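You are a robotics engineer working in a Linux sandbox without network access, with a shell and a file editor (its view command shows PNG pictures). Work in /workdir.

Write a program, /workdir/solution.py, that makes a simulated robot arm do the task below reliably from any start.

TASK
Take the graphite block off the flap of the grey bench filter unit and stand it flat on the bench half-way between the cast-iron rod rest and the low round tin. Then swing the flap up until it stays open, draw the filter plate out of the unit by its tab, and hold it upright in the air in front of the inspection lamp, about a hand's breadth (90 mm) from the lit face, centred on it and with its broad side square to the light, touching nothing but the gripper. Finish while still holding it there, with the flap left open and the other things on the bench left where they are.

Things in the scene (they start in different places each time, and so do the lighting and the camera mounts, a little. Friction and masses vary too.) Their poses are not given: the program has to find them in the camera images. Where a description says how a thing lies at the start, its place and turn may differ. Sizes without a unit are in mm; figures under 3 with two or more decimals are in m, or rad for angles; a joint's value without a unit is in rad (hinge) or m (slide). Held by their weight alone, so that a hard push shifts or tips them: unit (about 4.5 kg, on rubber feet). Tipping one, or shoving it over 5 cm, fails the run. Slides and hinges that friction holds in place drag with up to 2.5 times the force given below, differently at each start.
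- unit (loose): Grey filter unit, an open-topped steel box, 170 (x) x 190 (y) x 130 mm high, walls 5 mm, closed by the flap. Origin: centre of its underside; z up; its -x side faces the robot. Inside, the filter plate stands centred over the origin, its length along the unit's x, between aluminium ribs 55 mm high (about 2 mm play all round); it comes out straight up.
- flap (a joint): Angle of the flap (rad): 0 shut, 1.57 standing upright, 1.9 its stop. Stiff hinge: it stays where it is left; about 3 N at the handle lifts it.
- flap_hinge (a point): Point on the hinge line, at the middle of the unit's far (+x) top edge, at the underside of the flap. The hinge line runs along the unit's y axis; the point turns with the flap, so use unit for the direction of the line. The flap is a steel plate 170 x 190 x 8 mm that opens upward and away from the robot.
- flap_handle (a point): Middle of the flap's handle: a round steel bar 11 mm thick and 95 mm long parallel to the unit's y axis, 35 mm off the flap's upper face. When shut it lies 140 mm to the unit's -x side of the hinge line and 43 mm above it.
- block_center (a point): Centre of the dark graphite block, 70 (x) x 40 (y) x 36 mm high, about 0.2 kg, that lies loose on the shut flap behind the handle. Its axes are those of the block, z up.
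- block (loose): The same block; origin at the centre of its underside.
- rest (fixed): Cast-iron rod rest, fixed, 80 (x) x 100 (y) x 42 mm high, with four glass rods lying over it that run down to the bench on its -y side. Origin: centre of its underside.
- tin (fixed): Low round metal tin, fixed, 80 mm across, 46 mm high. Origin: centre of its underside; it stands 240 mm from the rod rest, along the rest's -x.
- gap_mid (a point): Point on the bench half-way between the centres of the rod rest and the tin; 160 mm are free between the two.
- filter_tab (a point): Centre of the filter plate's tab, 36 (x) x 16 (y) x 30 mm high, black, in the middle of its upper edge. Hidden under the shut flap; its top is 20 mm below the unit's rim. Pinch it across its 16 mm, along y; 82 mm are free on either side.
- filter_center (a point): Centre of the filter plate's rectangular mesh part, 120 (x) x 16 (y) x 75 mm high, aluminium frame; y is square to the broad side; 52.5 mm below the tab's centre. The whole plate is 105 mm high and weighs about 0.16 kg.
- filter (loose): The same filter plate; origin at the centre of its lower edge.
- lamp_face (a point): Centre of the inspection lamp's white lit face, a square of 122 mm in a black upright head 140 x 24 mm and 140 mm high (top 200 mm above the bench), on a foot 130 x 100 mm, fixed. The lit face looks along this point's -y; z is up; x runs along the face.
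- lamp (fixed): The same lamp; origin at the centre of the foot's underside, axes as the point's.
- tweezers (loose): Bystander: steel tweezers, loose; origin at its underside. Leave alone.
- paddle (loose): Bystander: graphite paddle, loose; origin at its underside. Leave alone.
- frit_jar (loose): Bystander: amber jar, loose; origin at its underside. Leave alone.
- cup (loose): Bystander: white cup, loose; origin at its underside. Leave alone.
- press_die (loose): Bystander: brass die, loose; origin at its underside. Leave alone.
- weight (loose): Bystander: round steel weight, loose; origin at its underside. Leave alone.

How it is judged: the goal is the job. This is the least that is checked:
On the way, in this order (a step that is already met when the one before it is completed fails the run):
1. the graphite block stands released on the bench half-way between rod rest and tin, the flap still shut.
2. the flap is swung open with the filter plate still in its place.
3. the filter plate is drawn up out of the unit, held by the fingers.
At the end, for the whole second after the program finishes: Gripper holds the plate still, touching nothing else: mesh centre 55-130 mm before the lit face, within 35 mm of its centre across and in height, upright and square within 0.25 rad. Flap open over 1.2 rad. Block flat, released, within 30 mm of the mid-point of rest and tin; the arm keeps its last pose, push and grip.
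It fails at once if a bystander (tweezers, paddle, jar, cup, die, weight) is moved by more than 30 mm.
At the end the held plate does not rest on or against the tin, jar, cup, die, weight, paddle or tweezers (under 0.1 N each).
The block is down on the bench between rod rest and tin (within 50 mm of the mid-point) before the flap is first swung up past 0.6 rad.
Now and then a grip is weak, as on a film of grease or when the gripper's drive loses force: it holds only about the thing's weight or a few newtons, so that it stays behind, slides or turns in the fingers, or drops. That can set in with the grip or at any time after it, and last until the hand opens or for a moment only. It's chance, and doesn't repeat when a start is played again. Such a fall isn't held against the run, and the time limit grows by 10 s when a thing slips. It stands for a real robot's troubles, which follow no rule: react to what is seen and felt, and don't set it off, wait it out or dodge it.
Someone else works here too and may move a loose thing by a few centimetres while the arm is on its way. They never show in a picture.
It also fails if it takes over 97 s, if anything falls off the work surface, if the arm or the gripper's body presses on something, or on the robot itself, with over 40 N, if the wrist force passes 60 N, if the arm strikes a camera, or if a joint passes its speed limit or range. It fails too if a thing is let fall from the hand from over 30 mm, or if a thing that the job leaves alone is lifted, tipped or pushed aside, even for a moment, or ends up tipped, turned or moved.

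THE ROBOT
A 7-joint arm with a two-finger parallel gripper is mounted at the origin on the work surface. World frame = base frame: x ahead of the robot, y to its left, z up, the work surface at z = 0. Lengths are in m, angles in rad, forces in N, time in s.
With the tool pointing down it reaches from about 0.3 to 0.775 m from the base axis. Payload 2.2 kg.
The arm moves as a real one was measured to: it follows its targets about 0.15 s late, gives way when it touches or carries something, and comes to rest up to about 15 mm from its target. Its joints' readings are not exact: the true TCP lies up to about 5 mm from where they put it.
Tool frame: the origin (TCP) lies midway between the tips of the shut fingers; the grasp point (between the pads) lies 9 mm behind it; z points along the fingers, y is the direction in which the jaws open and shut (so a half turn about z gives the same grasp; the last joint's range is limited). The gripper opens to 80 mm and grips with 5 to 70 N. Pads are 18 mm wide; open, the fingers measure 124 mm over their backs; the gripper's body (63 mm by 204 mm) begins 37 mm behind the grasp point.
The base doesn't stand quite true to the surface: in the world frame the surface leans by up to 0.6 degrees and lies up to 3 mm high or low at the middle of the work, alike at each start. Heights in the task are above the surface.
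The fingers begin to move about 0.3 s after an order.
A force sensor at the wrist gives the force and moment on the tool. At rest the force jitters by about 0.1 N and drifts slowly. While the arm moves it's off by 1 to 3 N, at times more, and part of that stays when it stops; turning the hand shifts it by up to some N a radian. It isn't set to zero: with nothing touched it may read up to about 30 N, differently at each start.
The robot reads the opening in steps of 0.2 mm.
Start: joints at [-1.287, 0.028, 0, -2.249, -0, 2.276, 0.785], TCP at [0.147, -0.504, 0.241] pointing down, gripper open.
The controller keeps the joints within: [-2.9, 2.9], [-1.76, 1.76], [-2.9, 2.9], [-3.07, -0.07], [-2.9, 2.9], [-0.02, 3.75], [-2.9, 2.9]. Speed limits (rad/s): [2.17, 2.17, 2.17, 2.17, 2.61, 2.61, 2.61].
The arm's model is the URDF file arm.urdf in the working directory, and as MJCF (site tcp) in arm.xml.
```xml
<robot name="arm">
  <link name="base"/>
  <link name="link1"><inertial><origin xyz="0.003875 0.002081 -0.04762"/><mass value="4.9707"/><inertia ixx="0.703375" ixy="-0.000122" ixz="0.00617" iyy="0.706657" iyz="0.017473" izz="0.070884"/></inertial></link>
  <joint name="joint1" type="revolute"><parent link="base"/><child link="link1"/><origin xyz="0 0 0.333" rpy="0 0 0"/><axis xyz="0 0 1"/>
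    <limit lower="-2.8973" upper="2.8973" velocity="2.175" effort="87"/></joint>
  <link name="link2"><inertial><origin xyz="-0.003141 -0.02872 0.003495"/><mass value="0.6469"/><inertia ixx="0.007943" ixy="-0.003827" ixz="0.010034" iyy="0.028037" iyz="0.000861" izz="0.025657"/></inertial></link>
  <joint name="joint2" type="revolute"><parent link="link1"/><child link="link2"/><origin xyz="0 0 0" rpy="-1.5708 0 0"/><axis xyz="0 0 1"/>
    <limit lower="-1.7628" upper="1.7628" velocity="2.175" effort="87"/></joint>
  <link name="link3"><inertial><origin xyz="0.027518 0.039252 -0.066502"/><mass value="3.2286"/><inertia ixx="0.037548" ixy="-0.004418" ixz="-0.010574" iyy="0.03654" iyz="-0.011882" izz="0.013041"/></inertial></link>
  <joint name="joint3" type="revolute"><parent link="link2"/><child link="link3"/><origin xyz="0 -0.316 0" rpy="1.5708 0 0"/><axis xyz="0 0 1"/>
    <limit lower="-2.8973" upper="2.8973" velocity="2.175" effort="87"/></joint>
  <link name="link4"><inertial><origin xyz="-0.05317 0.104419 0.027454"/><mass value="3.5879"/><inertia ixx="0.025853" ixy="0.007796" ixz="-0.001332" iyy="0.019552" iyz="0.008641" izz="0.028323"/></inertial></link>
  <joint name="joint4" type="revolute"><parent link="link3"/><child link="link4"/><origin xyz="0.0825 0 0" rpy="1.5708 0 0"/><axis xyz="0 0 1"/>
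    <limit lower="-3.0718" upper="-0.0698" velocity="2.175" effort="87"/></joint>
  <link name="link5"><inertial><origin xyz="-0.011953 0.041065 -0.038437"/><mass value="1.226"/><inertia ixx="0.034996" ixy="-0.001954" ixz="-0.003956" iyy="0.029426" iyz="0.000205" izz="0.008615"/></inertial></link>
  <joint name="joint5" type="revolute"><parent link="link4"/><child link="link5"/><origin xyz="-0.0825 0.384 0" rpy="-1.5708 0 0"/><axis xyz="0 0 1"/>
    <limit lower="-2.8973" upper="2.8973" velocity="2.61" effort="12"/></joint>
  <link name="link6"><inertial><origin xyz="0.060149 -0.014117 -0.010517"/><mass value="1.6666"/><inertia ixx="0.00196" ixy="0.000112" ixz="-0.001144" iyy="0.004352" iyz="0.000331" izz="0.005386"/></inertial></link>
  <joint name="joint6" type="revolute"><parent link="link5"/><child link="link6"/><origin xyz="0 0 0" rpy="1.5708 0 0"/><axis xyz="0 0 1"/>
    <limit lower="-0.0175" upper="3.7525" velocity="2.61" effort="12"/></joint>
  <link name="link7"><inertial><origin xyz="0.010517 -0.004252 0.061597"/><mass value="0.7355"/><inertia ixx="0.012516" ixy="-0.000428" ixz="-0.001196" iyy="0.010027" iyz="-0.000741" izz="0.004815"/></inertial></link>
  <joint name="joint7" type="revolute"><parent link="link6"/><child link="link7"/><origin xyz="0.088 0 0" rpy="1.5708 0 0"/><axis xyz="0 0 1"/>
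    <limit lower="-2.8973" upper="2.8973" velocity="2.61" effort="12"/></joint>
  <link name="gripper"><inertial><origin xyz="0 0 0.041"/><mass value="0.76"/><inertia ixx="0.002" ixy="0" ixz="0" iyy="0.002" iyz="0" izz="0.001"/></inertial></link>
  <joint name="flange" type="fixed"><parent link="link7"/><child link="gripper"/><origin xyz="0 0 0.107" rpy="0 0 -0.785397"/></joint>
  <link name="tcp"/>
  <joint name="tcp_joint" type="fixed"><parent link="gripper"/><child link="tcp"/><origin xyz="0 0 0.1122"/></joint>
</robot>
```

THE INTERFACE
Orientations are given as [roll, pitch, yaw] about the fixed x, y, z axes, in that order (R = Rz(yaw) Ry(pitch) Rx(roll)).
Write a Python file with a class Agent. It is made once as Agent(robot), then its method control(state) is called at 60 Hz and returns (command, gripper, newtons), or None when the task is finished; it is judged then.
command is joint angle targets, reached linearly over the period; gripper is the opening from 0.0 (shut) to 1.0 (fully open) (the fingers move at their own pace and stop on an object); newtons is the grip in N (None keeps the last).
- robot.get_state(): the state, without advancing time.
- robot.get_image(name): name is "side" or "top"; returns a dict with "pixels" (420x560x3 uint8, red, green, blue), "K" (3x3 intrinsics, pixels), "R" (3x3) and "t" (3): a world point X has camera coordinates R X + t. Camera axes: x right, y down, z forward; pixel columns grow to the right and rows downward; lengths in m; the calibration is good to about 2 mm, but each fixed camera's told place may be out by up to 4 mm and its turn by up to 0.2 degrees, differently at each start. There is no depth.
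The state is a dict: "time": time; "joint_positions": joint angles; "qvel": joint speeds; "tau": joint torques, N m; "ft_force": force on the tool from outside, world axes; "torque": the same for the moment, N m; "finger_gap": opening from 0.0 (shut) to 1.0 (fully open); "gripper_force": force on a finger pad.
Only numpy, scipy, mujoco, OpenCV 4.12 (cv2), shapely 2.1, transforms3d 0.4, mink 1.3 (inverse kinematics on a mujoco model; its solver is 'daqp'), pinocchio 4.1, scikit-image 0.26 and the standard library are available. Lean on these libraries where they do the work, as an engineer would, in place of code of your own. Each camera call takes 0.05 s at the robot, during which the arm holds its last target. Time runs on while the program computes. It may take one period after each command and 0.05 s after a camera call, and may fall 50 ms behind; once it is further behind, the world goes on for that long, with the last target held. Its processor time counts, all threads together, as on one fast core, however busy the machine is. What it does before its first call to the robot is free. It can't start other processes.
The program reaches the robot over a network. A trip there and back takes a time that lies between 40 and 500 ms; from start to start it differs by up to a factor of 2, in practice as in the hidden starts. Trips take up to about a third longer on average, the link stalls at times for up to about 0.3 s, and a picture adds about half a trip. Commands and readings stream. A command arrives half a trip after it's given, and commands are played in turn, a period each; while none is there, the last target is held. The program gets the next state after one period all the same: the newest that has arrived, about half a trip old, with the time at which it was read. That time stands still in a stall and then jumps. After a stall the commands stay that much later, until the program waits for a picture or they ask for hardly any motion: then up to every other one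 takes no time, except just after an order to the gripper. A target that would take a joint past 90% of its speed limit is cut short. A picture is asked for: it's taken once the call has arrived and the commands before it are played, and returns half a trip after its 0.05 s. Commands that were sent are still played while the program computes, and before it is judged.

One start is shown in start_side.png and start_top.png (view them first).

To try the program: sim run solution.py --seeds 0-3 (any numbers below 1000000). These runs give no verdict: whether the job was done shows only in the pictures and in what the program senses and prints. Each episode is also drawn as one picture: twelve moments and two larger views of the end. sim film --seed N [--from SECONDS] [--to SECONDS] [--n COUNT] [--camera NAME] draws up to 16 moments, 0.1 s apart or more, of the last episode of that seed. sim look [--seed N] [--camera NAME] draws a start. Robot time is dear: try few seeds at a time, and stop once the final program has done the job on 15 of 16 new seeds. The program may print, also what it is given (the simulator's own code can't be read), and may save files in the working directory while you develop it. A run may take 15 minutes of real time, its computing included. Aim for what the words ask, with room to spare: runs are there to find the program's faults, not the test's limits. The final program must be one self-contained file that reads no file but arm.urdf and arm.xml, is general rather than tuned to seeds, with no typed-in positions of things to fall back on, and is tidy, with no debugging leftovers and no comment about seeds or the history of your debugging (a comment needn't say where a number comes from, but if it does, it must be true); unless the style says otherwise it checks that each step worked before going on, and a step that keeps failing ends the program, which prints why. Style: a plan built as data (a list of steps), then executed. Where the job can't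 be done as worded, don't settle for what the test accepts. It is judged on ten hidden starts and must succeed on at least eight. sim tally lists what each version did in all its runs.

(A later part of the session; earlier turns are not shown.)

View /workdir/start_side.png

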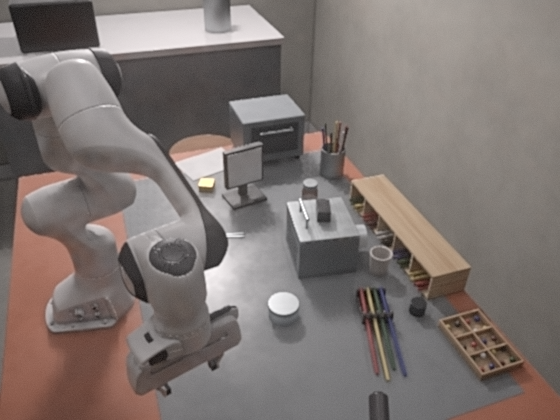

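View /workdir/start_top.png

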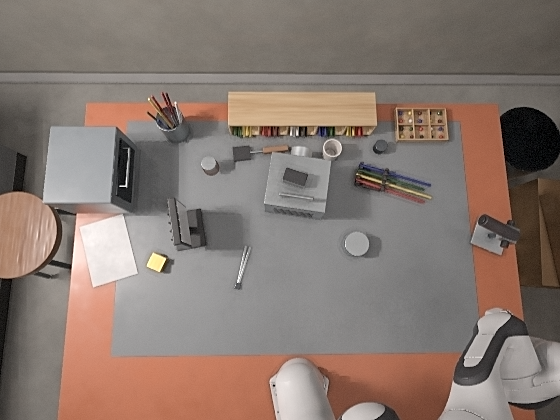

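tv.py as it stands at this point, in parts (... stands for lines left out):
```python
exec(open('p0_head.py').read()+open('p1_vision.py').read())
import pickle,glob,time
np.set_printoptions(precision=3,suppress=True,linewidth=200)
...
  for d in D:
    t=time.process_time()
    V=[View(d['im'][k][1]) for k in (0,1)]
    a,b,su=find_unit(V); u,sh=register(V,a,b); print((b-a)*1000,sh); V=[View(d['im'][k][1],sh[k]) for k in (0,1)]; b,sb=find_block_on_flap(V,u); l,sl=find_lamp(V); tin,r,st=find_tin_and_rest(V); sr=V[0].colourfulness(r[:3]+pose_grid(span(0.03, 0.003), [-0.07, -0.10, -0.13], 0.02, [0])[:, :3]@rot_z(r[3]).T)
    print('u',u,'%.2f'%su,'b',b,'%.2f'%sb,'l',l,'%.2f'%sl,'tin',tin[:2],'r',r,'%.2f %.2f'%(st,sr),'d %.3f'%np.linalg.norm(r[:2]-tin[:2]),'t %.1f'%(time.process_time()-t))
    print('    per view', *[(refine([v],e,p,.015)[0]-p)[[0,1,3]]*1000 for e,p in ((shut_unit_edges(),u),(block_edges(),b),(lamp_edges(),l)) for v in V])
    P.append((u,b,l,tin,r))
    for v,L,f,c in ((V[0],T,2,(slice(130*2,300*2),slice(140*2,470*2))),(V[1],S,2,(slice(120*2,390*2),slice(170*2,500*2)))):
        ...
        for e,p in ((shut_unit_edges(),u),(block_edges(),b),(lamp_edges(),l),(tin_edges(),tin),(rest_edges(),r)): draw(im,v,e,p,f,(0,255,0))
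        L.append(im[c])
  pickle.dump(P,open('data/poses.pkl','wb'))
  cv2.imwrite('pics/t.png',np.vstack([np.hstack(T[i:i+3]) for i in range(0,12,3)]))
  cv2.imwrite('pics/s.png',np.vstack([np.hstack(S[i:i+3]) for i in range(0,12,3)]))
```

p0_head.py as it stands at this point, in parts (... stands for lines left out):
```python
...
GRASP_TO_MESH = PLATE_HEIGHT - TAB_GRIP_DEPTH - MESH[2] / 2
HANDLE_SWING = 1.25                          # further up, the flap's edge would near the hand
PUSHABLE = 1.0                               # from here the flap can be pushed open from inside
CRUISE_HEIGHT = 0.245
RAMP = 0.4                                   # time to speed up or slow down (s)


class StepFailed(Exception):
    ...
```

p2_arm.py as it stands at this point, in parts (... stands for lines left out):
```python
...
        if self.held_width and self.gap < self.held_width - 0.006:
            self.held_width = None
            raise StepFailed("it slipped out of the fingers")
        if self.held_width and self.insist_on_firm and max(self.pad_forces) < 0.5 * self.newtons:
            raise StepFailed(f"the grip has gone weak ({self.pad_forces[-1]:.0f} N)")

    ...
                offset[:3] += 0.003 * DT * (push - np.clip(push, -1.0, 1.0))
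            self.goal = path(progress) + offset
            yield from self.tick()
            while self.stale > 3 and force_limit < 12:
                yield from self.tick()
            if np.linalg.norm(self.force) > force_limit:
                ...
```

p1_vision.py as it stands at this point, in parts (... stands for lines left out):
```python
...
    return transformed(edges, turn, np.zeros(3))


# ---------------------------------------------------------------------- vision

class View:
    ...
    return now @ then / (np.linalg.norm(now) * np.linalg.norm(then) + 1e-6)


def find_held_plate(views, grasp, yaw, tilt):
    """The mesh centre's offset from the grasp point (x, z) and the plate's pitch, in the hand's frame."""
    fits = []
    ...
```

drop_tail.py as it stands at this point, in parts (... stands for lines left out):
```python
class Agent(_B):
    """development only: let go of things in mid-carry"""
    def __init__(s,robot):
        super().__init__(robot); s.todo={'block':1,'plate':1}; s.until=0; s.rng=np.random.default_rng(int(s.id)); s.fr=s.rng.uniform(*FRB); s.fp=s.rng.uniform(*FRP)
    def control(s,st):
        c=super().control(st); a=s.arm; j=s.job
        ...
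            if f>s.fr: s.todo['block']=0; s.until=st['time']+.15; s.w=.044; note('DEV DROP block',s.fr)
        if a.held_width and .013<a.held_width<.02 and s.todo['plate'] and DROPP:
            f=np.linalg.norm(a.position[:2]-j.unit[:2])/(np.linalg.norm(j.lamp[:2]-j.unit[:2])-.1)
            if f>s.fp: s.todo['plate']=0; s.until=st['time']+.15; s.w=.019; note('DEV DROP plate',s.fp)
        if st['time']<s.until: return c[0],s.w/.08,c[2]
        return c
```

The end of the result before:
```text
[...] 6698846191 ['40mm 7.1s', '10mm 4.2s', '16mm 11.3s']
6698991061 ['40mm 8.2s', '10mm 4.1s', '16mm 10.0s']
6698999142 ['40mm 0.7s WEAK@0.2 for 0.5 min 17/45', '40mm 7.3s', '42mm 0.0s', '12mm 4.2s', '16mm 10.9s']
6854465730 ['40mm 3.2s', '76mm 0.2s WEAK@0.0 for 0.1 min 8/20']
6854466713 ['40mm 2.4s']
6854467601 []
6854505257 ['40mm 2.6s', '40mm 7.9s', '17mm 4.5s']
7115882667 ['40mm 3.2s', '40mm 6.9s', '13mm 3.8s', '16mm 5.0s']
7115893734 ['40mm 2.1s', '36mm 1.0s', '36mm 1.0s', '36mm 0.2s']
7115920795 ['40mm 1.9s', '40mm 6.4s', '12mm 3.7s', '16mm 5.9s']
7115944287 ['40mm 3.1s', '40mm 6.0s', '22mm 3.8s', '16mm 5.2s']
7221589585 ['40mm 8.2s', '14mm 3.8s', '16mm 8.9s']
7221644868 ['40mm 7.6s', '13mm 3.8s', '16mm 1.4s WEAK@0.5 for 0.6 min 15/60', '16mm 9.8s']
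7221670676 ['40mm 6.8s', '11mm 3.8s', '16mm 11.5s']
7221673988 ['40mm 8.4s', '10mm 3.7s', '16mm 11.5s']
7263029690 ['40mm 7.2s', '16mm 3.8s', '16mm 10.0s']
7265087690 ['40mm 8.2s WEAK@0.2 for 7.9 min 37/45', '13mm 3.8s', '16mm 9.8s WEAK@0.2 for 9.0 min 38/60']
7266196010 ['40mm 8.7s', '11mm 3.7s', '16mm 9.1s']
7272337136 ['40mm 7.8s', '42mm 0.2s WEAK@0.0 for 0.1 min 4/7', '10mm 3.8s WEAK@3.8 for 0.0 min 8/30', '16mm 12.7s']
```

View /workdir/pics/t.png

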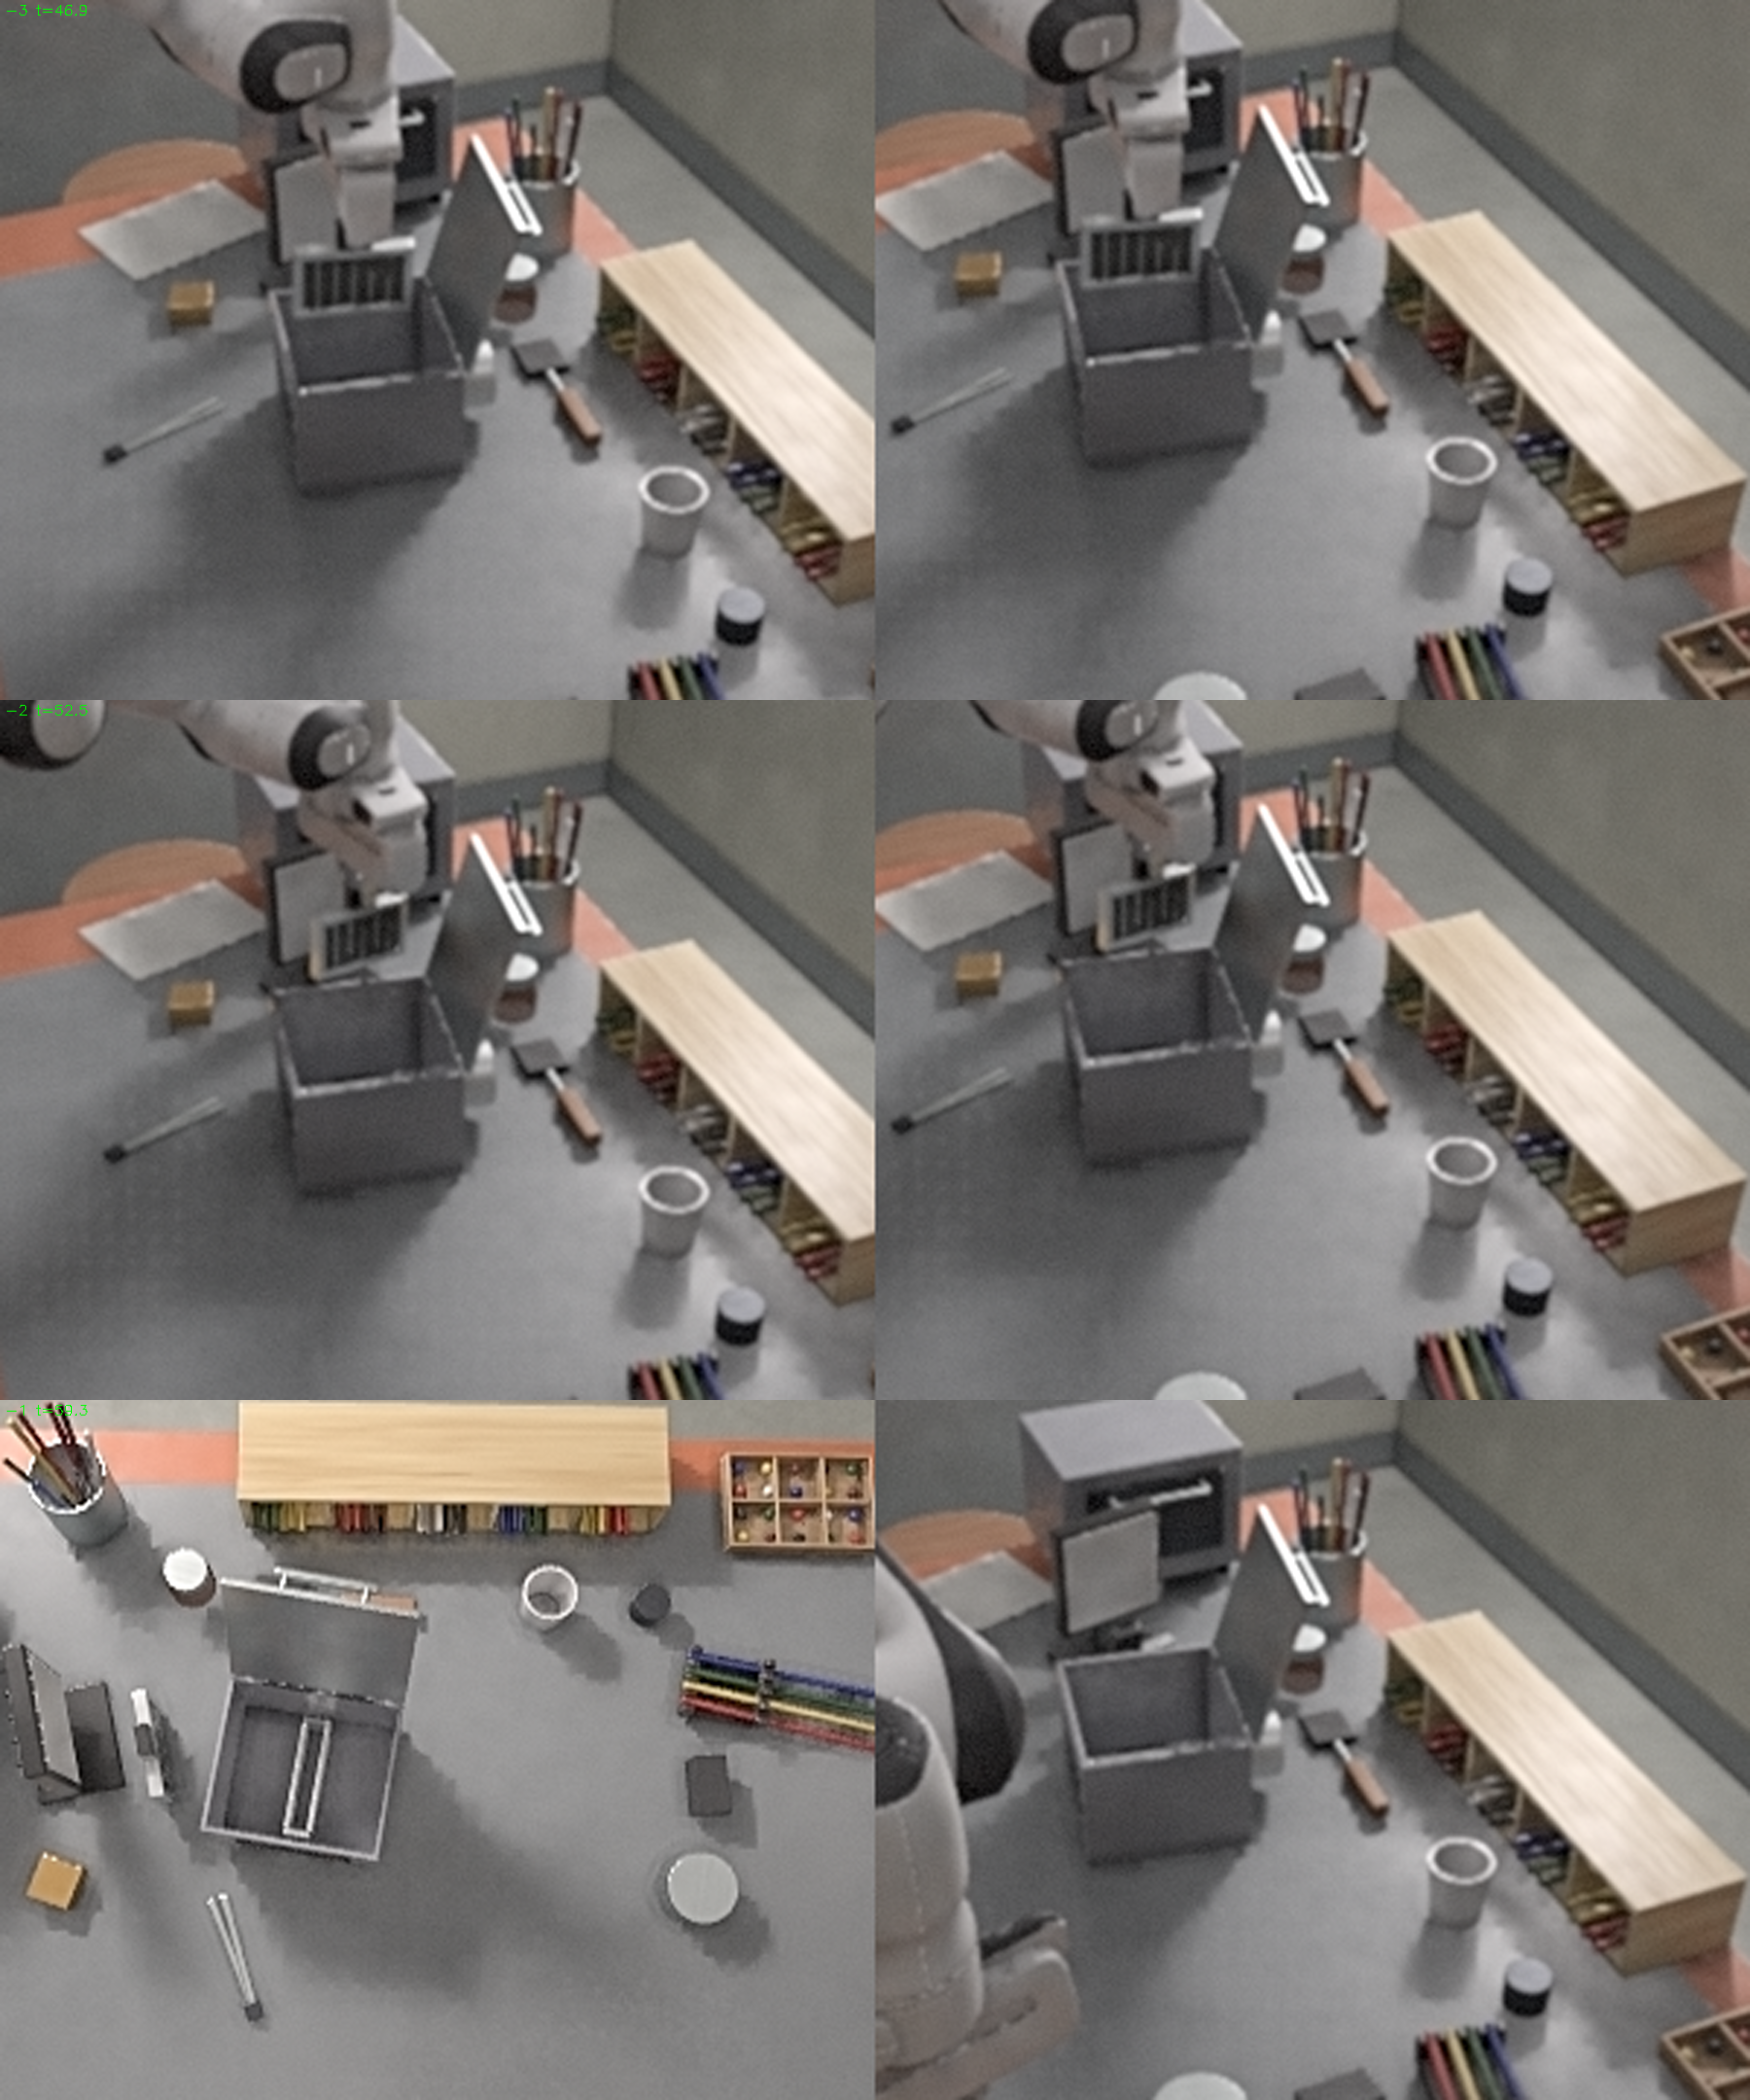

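```bash
cd /workdir; python - <<'E'
from ed import *
s=open('p0_head.py').read()
s=sub(s,"CRUISE_HEIGHT = 0.245\n","CRUISE_HEIGHT = 0.245                        # open fingers pass over the shut unit and the lamp\nOVER_FLAP_HEIGHT = 0.335                     # ... and over the open flap\nPLATE_CARRY_HEIGHT = UNIT[2] + 0.035 + PLATE_HEIGHT - TAB_GRIP_DEPTH\nGENTLE = 7.0                                 # force that stops a move close to things (N)\n")
open('p0_head.py','w').write(s)

s=open('p2_arm.py').read()
s=sub(s,"< 0.5 * self.newtons","< 0.85 * self.newtons")
s=sub(s,"while self.stale > 3 and force_limit < 12:","while self.stale > 3 and force_limit <= GENTLE:  # don't go on blind while the link stalls")
open('p2_arm.py','w').write(s)

s=open('p1_vision.py').read()
s=between(s,"def find_held_plate","ZZZ",'') if 0 else s
i=s.index("def find_held_plate")
s=s[:i]+'''def find_held_plate(view, grasp, yaw, tilt):
    """The mesh centre's offset from the grasp point and the plate's pitch, relative to the hand."""
    slides = np.array([[x, 0, z] for x in span(0.02, 0.002) for z in np.arange(-0.02, 0.011, 0.002)])
    fits = []
    for pitch in span(0.6, 0.04):
        offsets = (slides - UP * GRASP_TO_MESH) @ rot_y(pitch).T
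        centres = grasp + offsets @ (rot_z(yaw) @ rot_y(tilt)).T
        scores = score([view], plate_edges(rot_y(pitch + tilt)), np.c_[centres, np.full(len(centres), yaw)])
        scores -= 2.0 * np.linalg.norm(slides, axis=1) + 0.1 * abs(pitch)
        fits.append((offsets[scores.argmax()], pitch, scores.max()))
    return max(fits, key=lambda fit: fit[2])


'''
s=sub(s,'''# ---------------------------------------------------------------------- vision''','''def standing_plate_edges():
    mesh = transformed(plate_edges(), np.eye(3), UP * MESH[2] / 2)
    return mesh + box_edges(TAB, UP * (MESH[2] + TAB[2] / 2), shade=-1)


# ---------------------------------------------------------------------- vision''')
open('p1_vision.py','w').write(s)

s=open('p3_job.py').read()
s=s.replace("force_limit=7","force_limit=GENTLE").replace("force_limit=8","force_limit=GENTLE")
s=sub(s,'''        self.plate_offset, self.plate_pitch = -UP * GRASP_TO_MESH, 0.0
        self.block_in_hand = self.hold = None
''','''        self.block_in_hand = self.fallen_plate = self.hold = None
        self.plate_offset, self.plate_pitch, self.plate_turn = -UP * GRASP_TO_MESH, 0.0, 0.0
''')
s=sub(s,'''        yield from arm.move(np.r_[self.lookout[:2], arm.goal[2]], arm.near''','''        if self.flap:
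            yield from arm.move_to_height(OVER_FLAP_HEIGHT)
        yield from arm.move(np.r_[self.lookout[:2], arm.goal[2]], arm.near''')
s=between(s,"    def check_block","    def block_in_gap",'''    def check_block(self):
        yield from self.arm.settle(0.01)
        self.block_views = views = self.look()
        expected = np.r_[self.gap_mid, self.arm.goal[3] + self.block_in_hand[3]]
        around = expected + pose_grid(span(0.05, 0.005), span(0.05, 0.005), 0, span(0.15, 0.15))
        self.block, quality = best_fit(views, block_edges(), around, 0.025, 3)
        note("placed", self.block - np.r_[self.gap_mid, 0], quality)
        if quality < 0.3 or not self.block_in_gap():
            yield from self.find_block()
        require(self.block_in_gap(), "the block is not half-way between the rod rest and the tin")

''')
s=sub(s,'''        views = self.look()
        self.flap = find_flap_angle(views, self.first_views, self.unit)
''','''        views = self.look()
        self.unit_moved(views)
        self.flap = find_flap_angle(views, self.first_views, self.unit)
''') if s.count('''        views = self.look()
        self.flap = find_flap''')==1 else 1/0
s=sub(s,"        yield from arm.grip(HANDLE_BAR[0], 30)\n","        yield from arm.grip(HANDLE_BAR[0], 30)\n        arm.insist_on_firm = False  # nothing can fall: the flap stays where it is left\n")
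s=sub(s,'''        require(self.flap > 1.6''','''        note("block alike", likeness(views, self.block_views, body_corners(BLOCK, self.block)))
        require(self.flap > 1.6''')
s=sub(s,"UP * (UNIT[2] + 0.035 + PLATE_HEIGHT - TAB_GRIP_DEPTH)), speed=0.13)","UP * PLATE_CARRY_HEIGHT), speed=0.13)")
s=sub(s,'''    def grip_tab(self):
''','''    def plate_is_out(self):
        return bool(self.arm.held_width) or self.fallen_plate is not None

    def plate_is_held(self):
        return bool(self.arm.held_width)

    def grip_tab(self):
''')
s=sub(s,'''        note("tab force", arm.force)
''','''        self.plate_offset, self.plate_pitch, self.plate_turn = -UP * GRASP_TO_MESH, 0.0, 0.0
        note("tab force", arm.force)
''')
s=between(s,"    def see_plate_in_hand","    def open_flap_footprint",'''    def find_plate(self):
        """Look for the plate standing on the bench; if it isn't there, it is taken to be in the unit."""
        last_place = self.arm.position[:2].copy()
        yield from self.stand_clear()
        views = self.look()
        self.unit_moved(views)
        for view in views:
            view.hide(body_corners(UNIT, self.unit))
        bench = bench_grid(span(1.5, 0.1), 0.005)
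        from_unit = np.abs((bench[:, :3] - self.unit[:3]) @ rot_z(self.unit[3]))
        bench = bench[(np.linalg.norm(bench[:, :2] - last_place, axis=1) < 0.2) & (from_unit > UNIT / 2).any(1)]
        pose, quality = find_newcomer(views, self.first_views, standing_plate_edges(), bench, 0.02)
        note("find plate", pose, quality)
        self.fallen_plate = pose if quality > 0.3 else None

    def recover_plate(self):
        """Keep a plate that is out of the unit and still held; else let go, and look for it if it fell."""
        arm = self.arm
        if arm.held_width and not arm.insist_on_firm:
            yield from arm.move_to_height(PLATE_CARRY_HEIGHT, speed=0.1, force_limit=35)
            yield from arm.settle(0.005)
            arm.tare()
            self.unit_moved(self.look())
            return
        off_slot = np.linalg.norm(arm.position[:2] - self.unit[:2]) > 0.03
        was_set_down = bool(arm.held_width)
        yield from self.put_back()
        if off_slot and not was_set_down:
            yield from self.find_plate()

    def pick_up_fallen_plate(self):
        """Take the tab by its ends, which keeps the hand's long side clear of the lamp and the unit."""
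        arm = self.arm
        tab = self.fallen_plate[:3] + UP * (PLATE_HEIGHT - TAB_GRIP_DEPTH + self.height_error)
        yaw = arm.nearest_yaw(self.fallen_plate[3] + np.pi / 2, tab)
        arm.opening = 0.064
        yield from arm.move_to_height(OVER_FLAP_HEIGHT)
        yield from arm.move(np.r_[tab[:2], OVER_FLAP_HEIGHT], yaw)
        yield from arm.settle(0.003)
        arm.tare()
        yield from arm.move(tab, speed=0.1, force_limit=GENTLE)
        yield from arm.settle()
        yield from arm.grip(TAB[0], 60)
        self.plate_offset, self.plate_pitch, self.plate_turn = -UP * GRASP_TO_MESH, 0.0, np.pi / 2
        arm.trimming = True
        yield from arm.move_to_height(tab[2] + 0.025, speed=0.05)
        arm.insist_on_firm = False
        yield from arm.move_to_height(PLATE_CARRY_HEIGHT, speed=0.13)

    def see_plate_in_hand(self):
        """Measure how the plate sits in the fingers; says if that has changed by more than the noise."""
        arm = self.arm
        side = View(self.robot.get_image("side"), self.shifts[1])
        for outline in arm.outlines():
            side.hide(outline)
        if not footprint(UNIT, self.unit, self.unit[3]).contains(Point(arm.position[:2])):
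            side.hide(body_corners(UNIT, self.unit))
        offset, pitch, quality = find_held_plate(side, arm.position - UP * self.height_error,
                                                 arm.goal[3] - self.plate_turn, arm.goal[4])
        note("in hand", offset + UP * GRASP_TO_MESH, pitch, quality)
        if self.plate_turn:
            pitch = 0.0  # held by the tab's ends, it can't pitch
        shifted = abs(pitch - self.plate_pitch) > 0.1 or np.linalg.norm(offset - self.plate_offset) > 0.015
        if quality > 0.3 and shifted:
            self.plate_offset, self.plate_pitch = offset, pitch
            return True
        return False

''')
s=sub(s,"clearance(footprint(HAND_BODY, pose, pose[3]), flap))","clearance(footprint(HAND_BODY, pose, pose[3] + self.plate_turn), flap))")
s=between(s,"    def hold_target","# ------------------------------------------------------------------------ plan",'''    def hold_target(self):
        """Grasp point, yaw and tilt that put the plate, as it sits in the fingers, at the hold pose."""
        yaw, tilt = self.arm.nearest_yaw(self.hold[3] + self.plate_turn, self.hold), -self.plate_pitch
        offset = rot_z(yaw - self.plate_turn) @ rot_y(tilt) @ self.plate_offset
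        return self.hold[:3] - offset + UP * self.height_error, yaw, tilt

    def carry_plate(self):
        """Go straight to above the hold pose or, if flap or lamp are in the way, higher and round the flap."""
        arm = self.arm
        self.choose_hold()
        target, yaw, tilt = self.hold_target()

        def swept(size, turn):
            return (footprint(size, arm.goal, arm.goal[3] - turn) | footprint(size, target, yaw - turn)).convex_hull

        in_the_way = self.open_flap_footprint(UNIT[2] + 0.03) | footprint(LAMP_HEAD, self.lamp, self.lamp[3])
        if min(swept(MESH, self.plate_turn).distance(in_the_way),
               swept(HAND_BODY, 0).distance(self.open_flap_footprint(0.28))) < 0.015:
            over_lamp = LAMP_FACE_HEIGHT + LAMP_HEAD[2] / 2 + 0.02 + PLATE_HEIGHT - TAB_GRIP_DEPTH
            sideways = (rot_z(-self.unit[3]) @ (target - self.unit[:3]))[1]
            yield from arm.move_to_height(over_lamp, speed=0.2)
            yield from arm.move(self.on_unit([0, sideways, over_lamp]), yaw, tilt, speed=0.2)
        yield from arm.move(np.r_[target[:2], arm.goal[2]], yaw, tilt, speed=0.2)
        yield from arm.settle(0.003, 1.0)

    def present_plate(self):
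        arm = self.arm
        for _ in range(TRIES):
            arm.tare()
            yield from arm.move(*self.hold_target(), speed=0.08, force_limit=GENTLE)
            yield from arm.settle(0.002)
            if not self.see_plate_in_hand():
                break
        yield from arm.wait(0.2)
        note("final", arm.position - self.hold_target()[0], arm.force, arm.pad_forces[-1])
        require(np.linalg.norm(arm.position - self.hold_target()[0]) < 0.008, "the plate is not where it should be")
        require(np.linalg.norm(arm.force) < 3.0, "the plate touches something")


''')
s=sub(s,"TRIES = 3\n","")
s=between(s,'''    Step("grip the tab"''',"]\n\n\nclass Agent",'''    Step("grip the tab", Job.grip_tab, Job.back_off, skip=Job.plate_is_out),
    Step("draw the plate", Job.draw_plate, Job.recover_plate, "grip the tab", skip=Job.plate_is_clear),
    Step("pick up the fallen plate", Job.pick_up_fallen_plate, Job.recover_plate, "grip the tab",
         skip=Job.plate_is_held),
    Step("carry the plate", Job.carry_plate, Job.recover_plate, "grip the tab"),
    Step("present the plate", Job.present_plate, Job.recover_plate, "grip the tab"),
''')
s=between(s,"    def plate_is_out","    def grip_tab",'''    def plate_is_held(self):
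        return bool(self.arm.held_width)

    def plate_is_out(self):
        return self.fallen_plate is not None or (self.plate_is_held() and not self.arm.insist_on_firm)

''')
s=sub(s,"Job.plate_is_clear","Job.plate_is_out")
open('p3_job.py','w').write(s)
s=open('p0_head.py').read()
s=sub(s,"RAMP = 0.4 ","TRIES = 4\nRAMP = 0.4 ")
open('p0_head.py','w').write(s)

s=open('drop_tail.py').read()
s=sub(s,"        if st['time']<s.until","""        if a.held_width and a.held_width<.013 and s.todo.get('h',1) and a.position[2]-a.gripped_at[2]>s.fh: s.todo['h']=0; s.until=st['time']+.45; s.w=.02; note('DEV SLIP handle',s.fh)
        if st['time']<s.until""")
s=sub(s,"s.fp=s.rng","s.fh=s.rng.uniform(.005,.07); s.fp=s.rng")
s=sub(s,"if f>s.fp:","if f>.6 and a.position[2]<.26-.07*s.fp:")
open('drop_tail.py','w').write(s)
E
sh build.sh; (cat dev.py; echo 'FRB=(.1,.6);FRP=(.2,.9);DROPB=0;DROPP=1'; cat drop_tail.py) > devdrop.py; sim run devdrop.py --seeds 15-17 | grep -v 'STEP\|False\| q \|grasp'; rm data/cap_*; sim run cap.py --seeds 100-123 | tail -1;  sed -i 's/range(0,12,3)/range(0,len(T),4)/g; s/i:i+3/i:i+4/g; s/V\[0\],T,2/V[0],T,2/' tv.py; OMP_NUM_THREADS=1 python - <<'E'
s=open('tv.py').read().replace("find_block_on_flap(V,u)","best_fit(V,block_edges(),flap_grid(u),.025,3)").replace("    print('    per view'","    #").replace("print((b-a)*1000,sh);","print(((b-a)*1000).round(),end=' ');")
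open('tv.py','w').write(s)
E
OMP_NUM_THREADS=1 python tv.py
```

View /workdir/pics/t.png

```text
seed 15: stopped at 97.01 s: out of time (97.01 s, 3.73 s of it while the program computed)
  peaks (forces smoothed over 0.04 s; joint_speed as a share of its limit): {'wrist_N': 18.18, 'joint_speed': 0.56}
  printed:
    id 7466516001
    0.0 survey [ 0.501  0.147  0.    -0.233] [0.538 0.175 0.138 0.375] [ 0.486 -0.34   0.   ] [0.522 0.454 0.    0.245] 0.343
    5.6 alike 0.981
    Could not carry the block: the grip has gone weak (8 N).
    12.6 alike 0.939
    13.5 alike 0.951
    25.1 touch bench 0.016
    28.2 placed [-0.002  0.001  0.     0.245] 0.469
    33.9 height error 0.004
    37.9 DEV SLIP handle 0.048
    39.7 swung 1.209 0.160
    48.2 flap 1.860
    48.2 block alike 0.857
    53.2 tab force [-0.513 -0.258  0.41 ]
    Could not draw the plate: the grip has gone weak (18 N).
    60.4 tab force [-0.487  0.04   0.175]
    63.7 in hand [0.004 0.    0.002] 0.000 0.555
    63.7 hold (np.float64(0.0), array([0.544, 0.366, 0.13 , 0.245]), np.float64(0.07000741397351226), array([0., 0., 0.]))
    67.5 DEV DROP plate 0.581
    Could not present the plate: it slipped out of the fingers.
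    74.8 find plate [0.511 0.361 0.    0.218] 0.360
    Could not pick up the fallen plate: the fingers closed to 0 mm, not 36 mm.
    91.1 find plate [0.51  0.361 0.    0.202] 0.364
seed 16: stopped at 107.01 s: out of time (107.01 s, 4.22 s of it while the program computed)
  peaks (forces smoothed over 0.04 s; joint_speed as a share of its limit): {'wrist_N': 16.17, 'joint_speed': 0.57}
  printed:
    id 7466514866
    0.0 survey [ 0.525  0.133  0.    -0.073] [0.537 0.125 0.138 0.795] [ 0.483 -0.311  0.   ] [ 0.522  0.372  0.    -0.05 ] 0.524
    5.6 alike 0.987
    17.7 touch bench 0.015
    21.0 placed [ 0.003 -0.005  0.     0.145] 0.540
    26.6 height error 0.004
    29.9 DEV SLIP handle 0.010
    Could not swing the flap up: it slipped out of the fingers.
    32.7 flap 0.480
    40.7 swung 1.211 0.148
    49.3 flap 1.860
    49.3 block alike 0.957
    54.3 tab force [-0.216 -0.399  0.247]
    Could not draw the plate: the grip has gone weak (13 N).
    64.4 tab force [-0.098  1.011  0.231]
    67.5 in hand [-0.008  0.     0.004] -0.040 0.491
    67.5 hold (np.float64(0.0), array([ 0.518,  0.282,  0.13 , -0.05 ]), np.float64(0.0432367916803633), array([0., 0., 0.]))
    70.6 DEV DROP plate 0.583
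    Could not present the plate: it slipped out of the fingers.
    77.7 find plate [ 0.468  0.27   0.    -0.114] 0.360
    Could not pick up the fallen plate: the fingers closed to 0 mm, not 36 mm.
    94.4 find plate [ 0.468  0.27   0.    -0.114] 0.359
    Could not pick up the fallen plate: the fingers closed to 0 mm, not 36 mm.
seed 17: stopped at 97.01 s: out of time (97.01 s, 4.04 s of it while the program computed)
  peaks (forces smoothed over 0.04 s; joint_speed as a share of its limit): {'wrist_N': 16.79, 'joint_speed': 0.6}
  printed:
    id 7466514851
    0.0 survey [ 0.567 -0.046  0.    -0.049] [ 0.595 -0.053  0.138  0.13 ] [ 0.54 -0.23  0.  ] [ 0.529  0.473  0.    -0.05 ] 0.452
    4.8 alike 0.958
    15.3 touch bench 0.017
    18.4 placed [-0.003 -0.004  0.    -1.385] 0.547
    23.9 height error 0.004
    27.6 DEV SLIP handle 0.041
    29.3 swung 1.211 0.159
    37.8 flap 1.840
    37.8 block alike 0.937
    43.2 tab force [ 0.094 -3.385 -0.462]
    Could not draw the plate: the grip has gone weak (34 N).
    52.1 tab force [-0.392 -0.216 -0.034]
    55.2 in hand [-0.006  0.     0.008] 0.000 0.547
    55.2 hold (np.float64(0.0), array([ 0.524,  0.383,  0.13 , -0.05 ]), np.float64(0.27101471247776365), array([0., 0., 0.]))
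    59.7 DEV DROP plate 0.203
    Could not present the plate: it slipped out of the fingers.
    67.6 find plate [0.448 0.311 0.    0.086] 0.328
    Could not pick up the fallen plate: the fingers closed to 0 mm, not 36 mm.
    83.6 find plate [0.45  0.311 0.    0.09 ] 0.329
    Could not pick up the fallen plate: the fingers closed to 0 mm, not 36 mm.
seed 15 drawn, picture: /workdir/pics/film_37_15.png
seed 16 drawn, picture: /workdir/pics/film_37_16.png
seed 17 drawn, picture: /workdir/pics/film_37_17.png
3 run
24 run
[-7.  2.  0.  3.] u [ 0.47  -0.087  0.     0.177] 0.58 b [ 0.49  -0.057  0.138  1.49 ] 0.63 l [ 0.464  0.286  0.    -0.035] 0.39 tin [ 0.375 -0.26 ] r [ 0.607 -0.331  0.    -0.305] 0.60 0.26 d 0.242 t 1.5
[-1. -2.  0. -4.] u [ 0.569 -0.026  0.     0.048] 0.58 b [ 0.587 -0.025  0.138  1.062] 0.61 l [ 0.614  0.31   0.    -0.147] 0.46 tin [ 0.415 -0.291] r [ 0.657 -0.275  0.     0.029] 0.56 0.26 d 0.243 t 1.5
[-4.  1.  0.  4.] u [ 0.561  0.045  0.    -0.218] 0.43 b [ 0.587 -0.007  0.138  0.67 ] 0.53 l [ 0.532  0.398  0.    -0.087] 0.53 tin [ 0.414 -0.344] r [ 0.631 -0.239  0.     0.502] 0.53 0.19 d 0.241 t 1.4
[ -1. -10.   0.  -1.] u [ 0.486  0.146  0.    -0.096] 0.56 b [0.515 0.111 0.138 1.192] 0.61 l [ 0.554  0.437  0.    -0.283] 0.45 tin [ 0.443 -0.378] r [ 0.672 -0.302  0.     0.34 ] 0.50 0.23 d 0.241 t 1.5
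[  1.  -1.   0. -16.] u [ 0.463  0.11   0.    -0.183] 0.56 b [ 0.5    0.117  0.138 -1.22 ] 0.56 l [ 0.521  0.342  0.    -0.265] 0.58 tin [ 0.398 -0.211] r [ 0.635 -0.254  0.    -0.218] 0.56 0.25 d 0.242 t 1.5
[ -7.  -8.   0. -11.] u [ 0.525 -0.029  0.     0.007] 0.58 b [ 0.557 -0.062  0.138 -1.38 ] 0.67 l [ 0.442  0.376  0.    -0.07 ] 0.49 tin [ 0.378 -0.381] r [ 0.613 -0.334  0.     0.239] 0.54 0.25 d 0.240 t 1.5
[-2. -4.  0. 10.] u [ 0.5    0.06   0.    -0.021] 0.52 b [ 0.541  0.058  0.138 -1.512] 0.63 l [ 0.438  0.358  0.    -0.23 ] 0.54 tin [ 0.355 -0.359] r [ 0.594 -0.357  0.    -0.001] 0.57 0.25 d 0.240 t 1.4
[-4.  5.  0.  5.] u [ 0.512 -0.004  0.     0.12 ] 0.55 b [ 0.528 -0.01   0.138  0.   ] 0.63 l [ 0.509  0.302  0.    -0.145] 0.57 tin [ 0.406 -0.426] r [ 0.588 -0.27   0.     0.73 ] 0.57 0.25 d 0.239 t 1.5
[ 2. 11.  0.  2.] u [ 0.523  0.022  0.    -0.07 ] 0.58 b [0.539 0.05  0.138 1.532] 0.64 l [0.41  0.376 0.    0.255] 0.48 tin [ 0.346 -0.431] r [ 0.582 -0.401  0.     0.174] 0.60 0.24 d 0.238 t 1.5
[ 3.  8.  0. -3.] u [ 0.497 -0.121  0.     0.081] 0.53 b [ 0.515 -0.085  0.138  1.185] 0.59 l [ 0.603  0.285  0.    -0.025] 0.41 tin [ 0.413 -0.411] r [ 0.622 -0.3    0.     0.462] 0.57 0.27 d 0.237 t 1.5
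[-2. 11.  0. 13.] u [ 0.464  0.115  0.    -0.085] 0.61 b [ 0.489  0.142  0.138 -0.09 ] 0.44 l [0.555 0.31  0.    0.167] 0.32 tin [ 0.387 -0.485] r [ 0.593 -0.367  0.     0.548] 0.58 0.26 d 0.237 t 1.5
[11. -1.  0. -1.] u [0.522 0.08  0.    0.007] 0.54 b [0.539 0.065 0.138 0.64 ] 0.61 l [0.558 0.422 0.    0.162] 0.39 tin [ 0.347 -0.305] r [ 0.59  -0.301  0.    -0.006] 0.57 0.25 d 0.243 t 1.5
[ 0. -6.  0. 10.] u [ 0.484  0.112  0.    -0.243] 0.60 b [ 0.515  0.106  0.138 -1.38 ] 0.65 l [0.51  0.394 0.    0.158] 0.45 tin [ 0.411 -0.279] r [ 0.65  -0.242  0.     0.198] 0.57 0.24 d 0.242 t 1.5
[4. 9. 0. 4.] u [ 0.497 -0.083  0.     0.1  ] 0.56 b [ 0.527 -0.124  0.138  0.767] 0.62 l [ 0.491  0.327  0.    -0.185] 0.51 tin [ 0.33  -0.335] r [ 0.57  -0.343  0.    -0.03 ] 0.60 0.28 d 0.240 t 1.5
[-5.  1.  0. 12.] u [0.477 0.062 0.    0.049] 0.55 b [ 0.517  0.074  0.138 -1.383] 0.46 l [0.598 0.397 0.    0.125] 0.34 tin [ 0.432 -0.319] r [ 0.666 -0.267  0.     0.254] 0.55 0.25 d 0.240 t 1.4
[-2. -3.  0. -1.] u [0.594 0.102 0.    0.16 ] 0.56 b [0.612 0.077 0.138 0.525] 0.60 l [ 0.615  0.302  0.    -0.13 ] 0.38 tin [ 0.417 -0.379] r [ 0.656 -0.337  0.     0.169] 0.56 0.27 d 0.242 t 1.5
[ 7.  4.  0. -7.] u [0.538 0.006 0.    0.233] 0.55 b [ 0.573 -0.026  0.138 -1.325] 0.60 l [0.62  0.295 0.    0.212] 0.33 tin [ 0.453 -0.184] r [ 0.694 -0.189  0.    -0.077] 0.56 0.22 d 0.241 t 1.5
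[ 8. -1.  0. -2.] u [ 0.465  0.099  0.    -0.07 ] 0.56 b [0.498 0.099 0.138 0.28 ] 0.62 l [0.569 0.433 0.    0.107] 0.39 tin [ 0.387 -0.426] r [ 0.605 -0.321  0.     0.435] 0.55 0.27 d 0.242 t 1.5
[11.  2.  0. 13.] u [ 0.52   0.177  0.    -0.137] 0.53 b [ 0.554  0.187  0.138 -0.018] 0.48 l [ 0.542  0.431  0.    -0.24 ] 0.46 tin [ 0.386 -0.432] r [ 0.612 -0.348  0.     0.399] 0.55 0.27 d 0.241 t 1.5
[ 2.  2.  0. 13.] u [ 0.594  0.141  0.    -0.178] 0.51 b [0.623 0.122 0.138 0.953] 0.52 l [ 0.456  0.334  0.    -0.275] 0.50 tin [ 0.397 -0.273] r [ 0.64  -0.286  0.    -0.034] 0.57 0.25 d 0.244 t 1.4
[-8. -3.  0. -7.] u [ 0.516 -0.065  0.     0.085] 0.52 b [ 0.534 -0.022  0.138  0.912] 0.58 l [ 0.498  0.41   0.    -0.17 ] 0.47 tin [ 0.403 -0.295] r [ 0.645 -0.29   0.    -0.045] 0.58 0.26 d 0.242 t 1.4
[ 3.  8.  0. -2.] u [0.489 0.066 0.    0.043] 0.51 b [ 0.538  0.036  0.138 -1.55 ] 0.54 l [0.512 0.449 0.    0.038] 0.49 tin [ 0.427 -0.283] r [ 0.664 -0.334  0.    -0.272] 0.53 0.24 d 0.243 t 1.5
[ 8. -1.  0. 10.] u [ 0.497  0.012  0.    -0.146] 0.55 b [ 0.525  0.014  0.138 -0.712] 0.63 l [0.521 0.288 0.    0.24 ] 0.40 tin [ 0.388 -0.384] r [ 0.626 -0.35   0.     0.169] 0.55 0.21 d 0.241 t 1.4
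[ 2. -3.  0. -3.] u [ 0.516 -0.002  0.    -0.152] 0.50 b [ 0.548 -0.007  0.138  0.18 ] 0.64 l [0.483 0.456 0.    0.01 ] 0.41 tin [ 0.4   -0.472] r [ 0.632 -0.398  0.     0.306] 0.56 0.24 d 0.243 t 1.4
```

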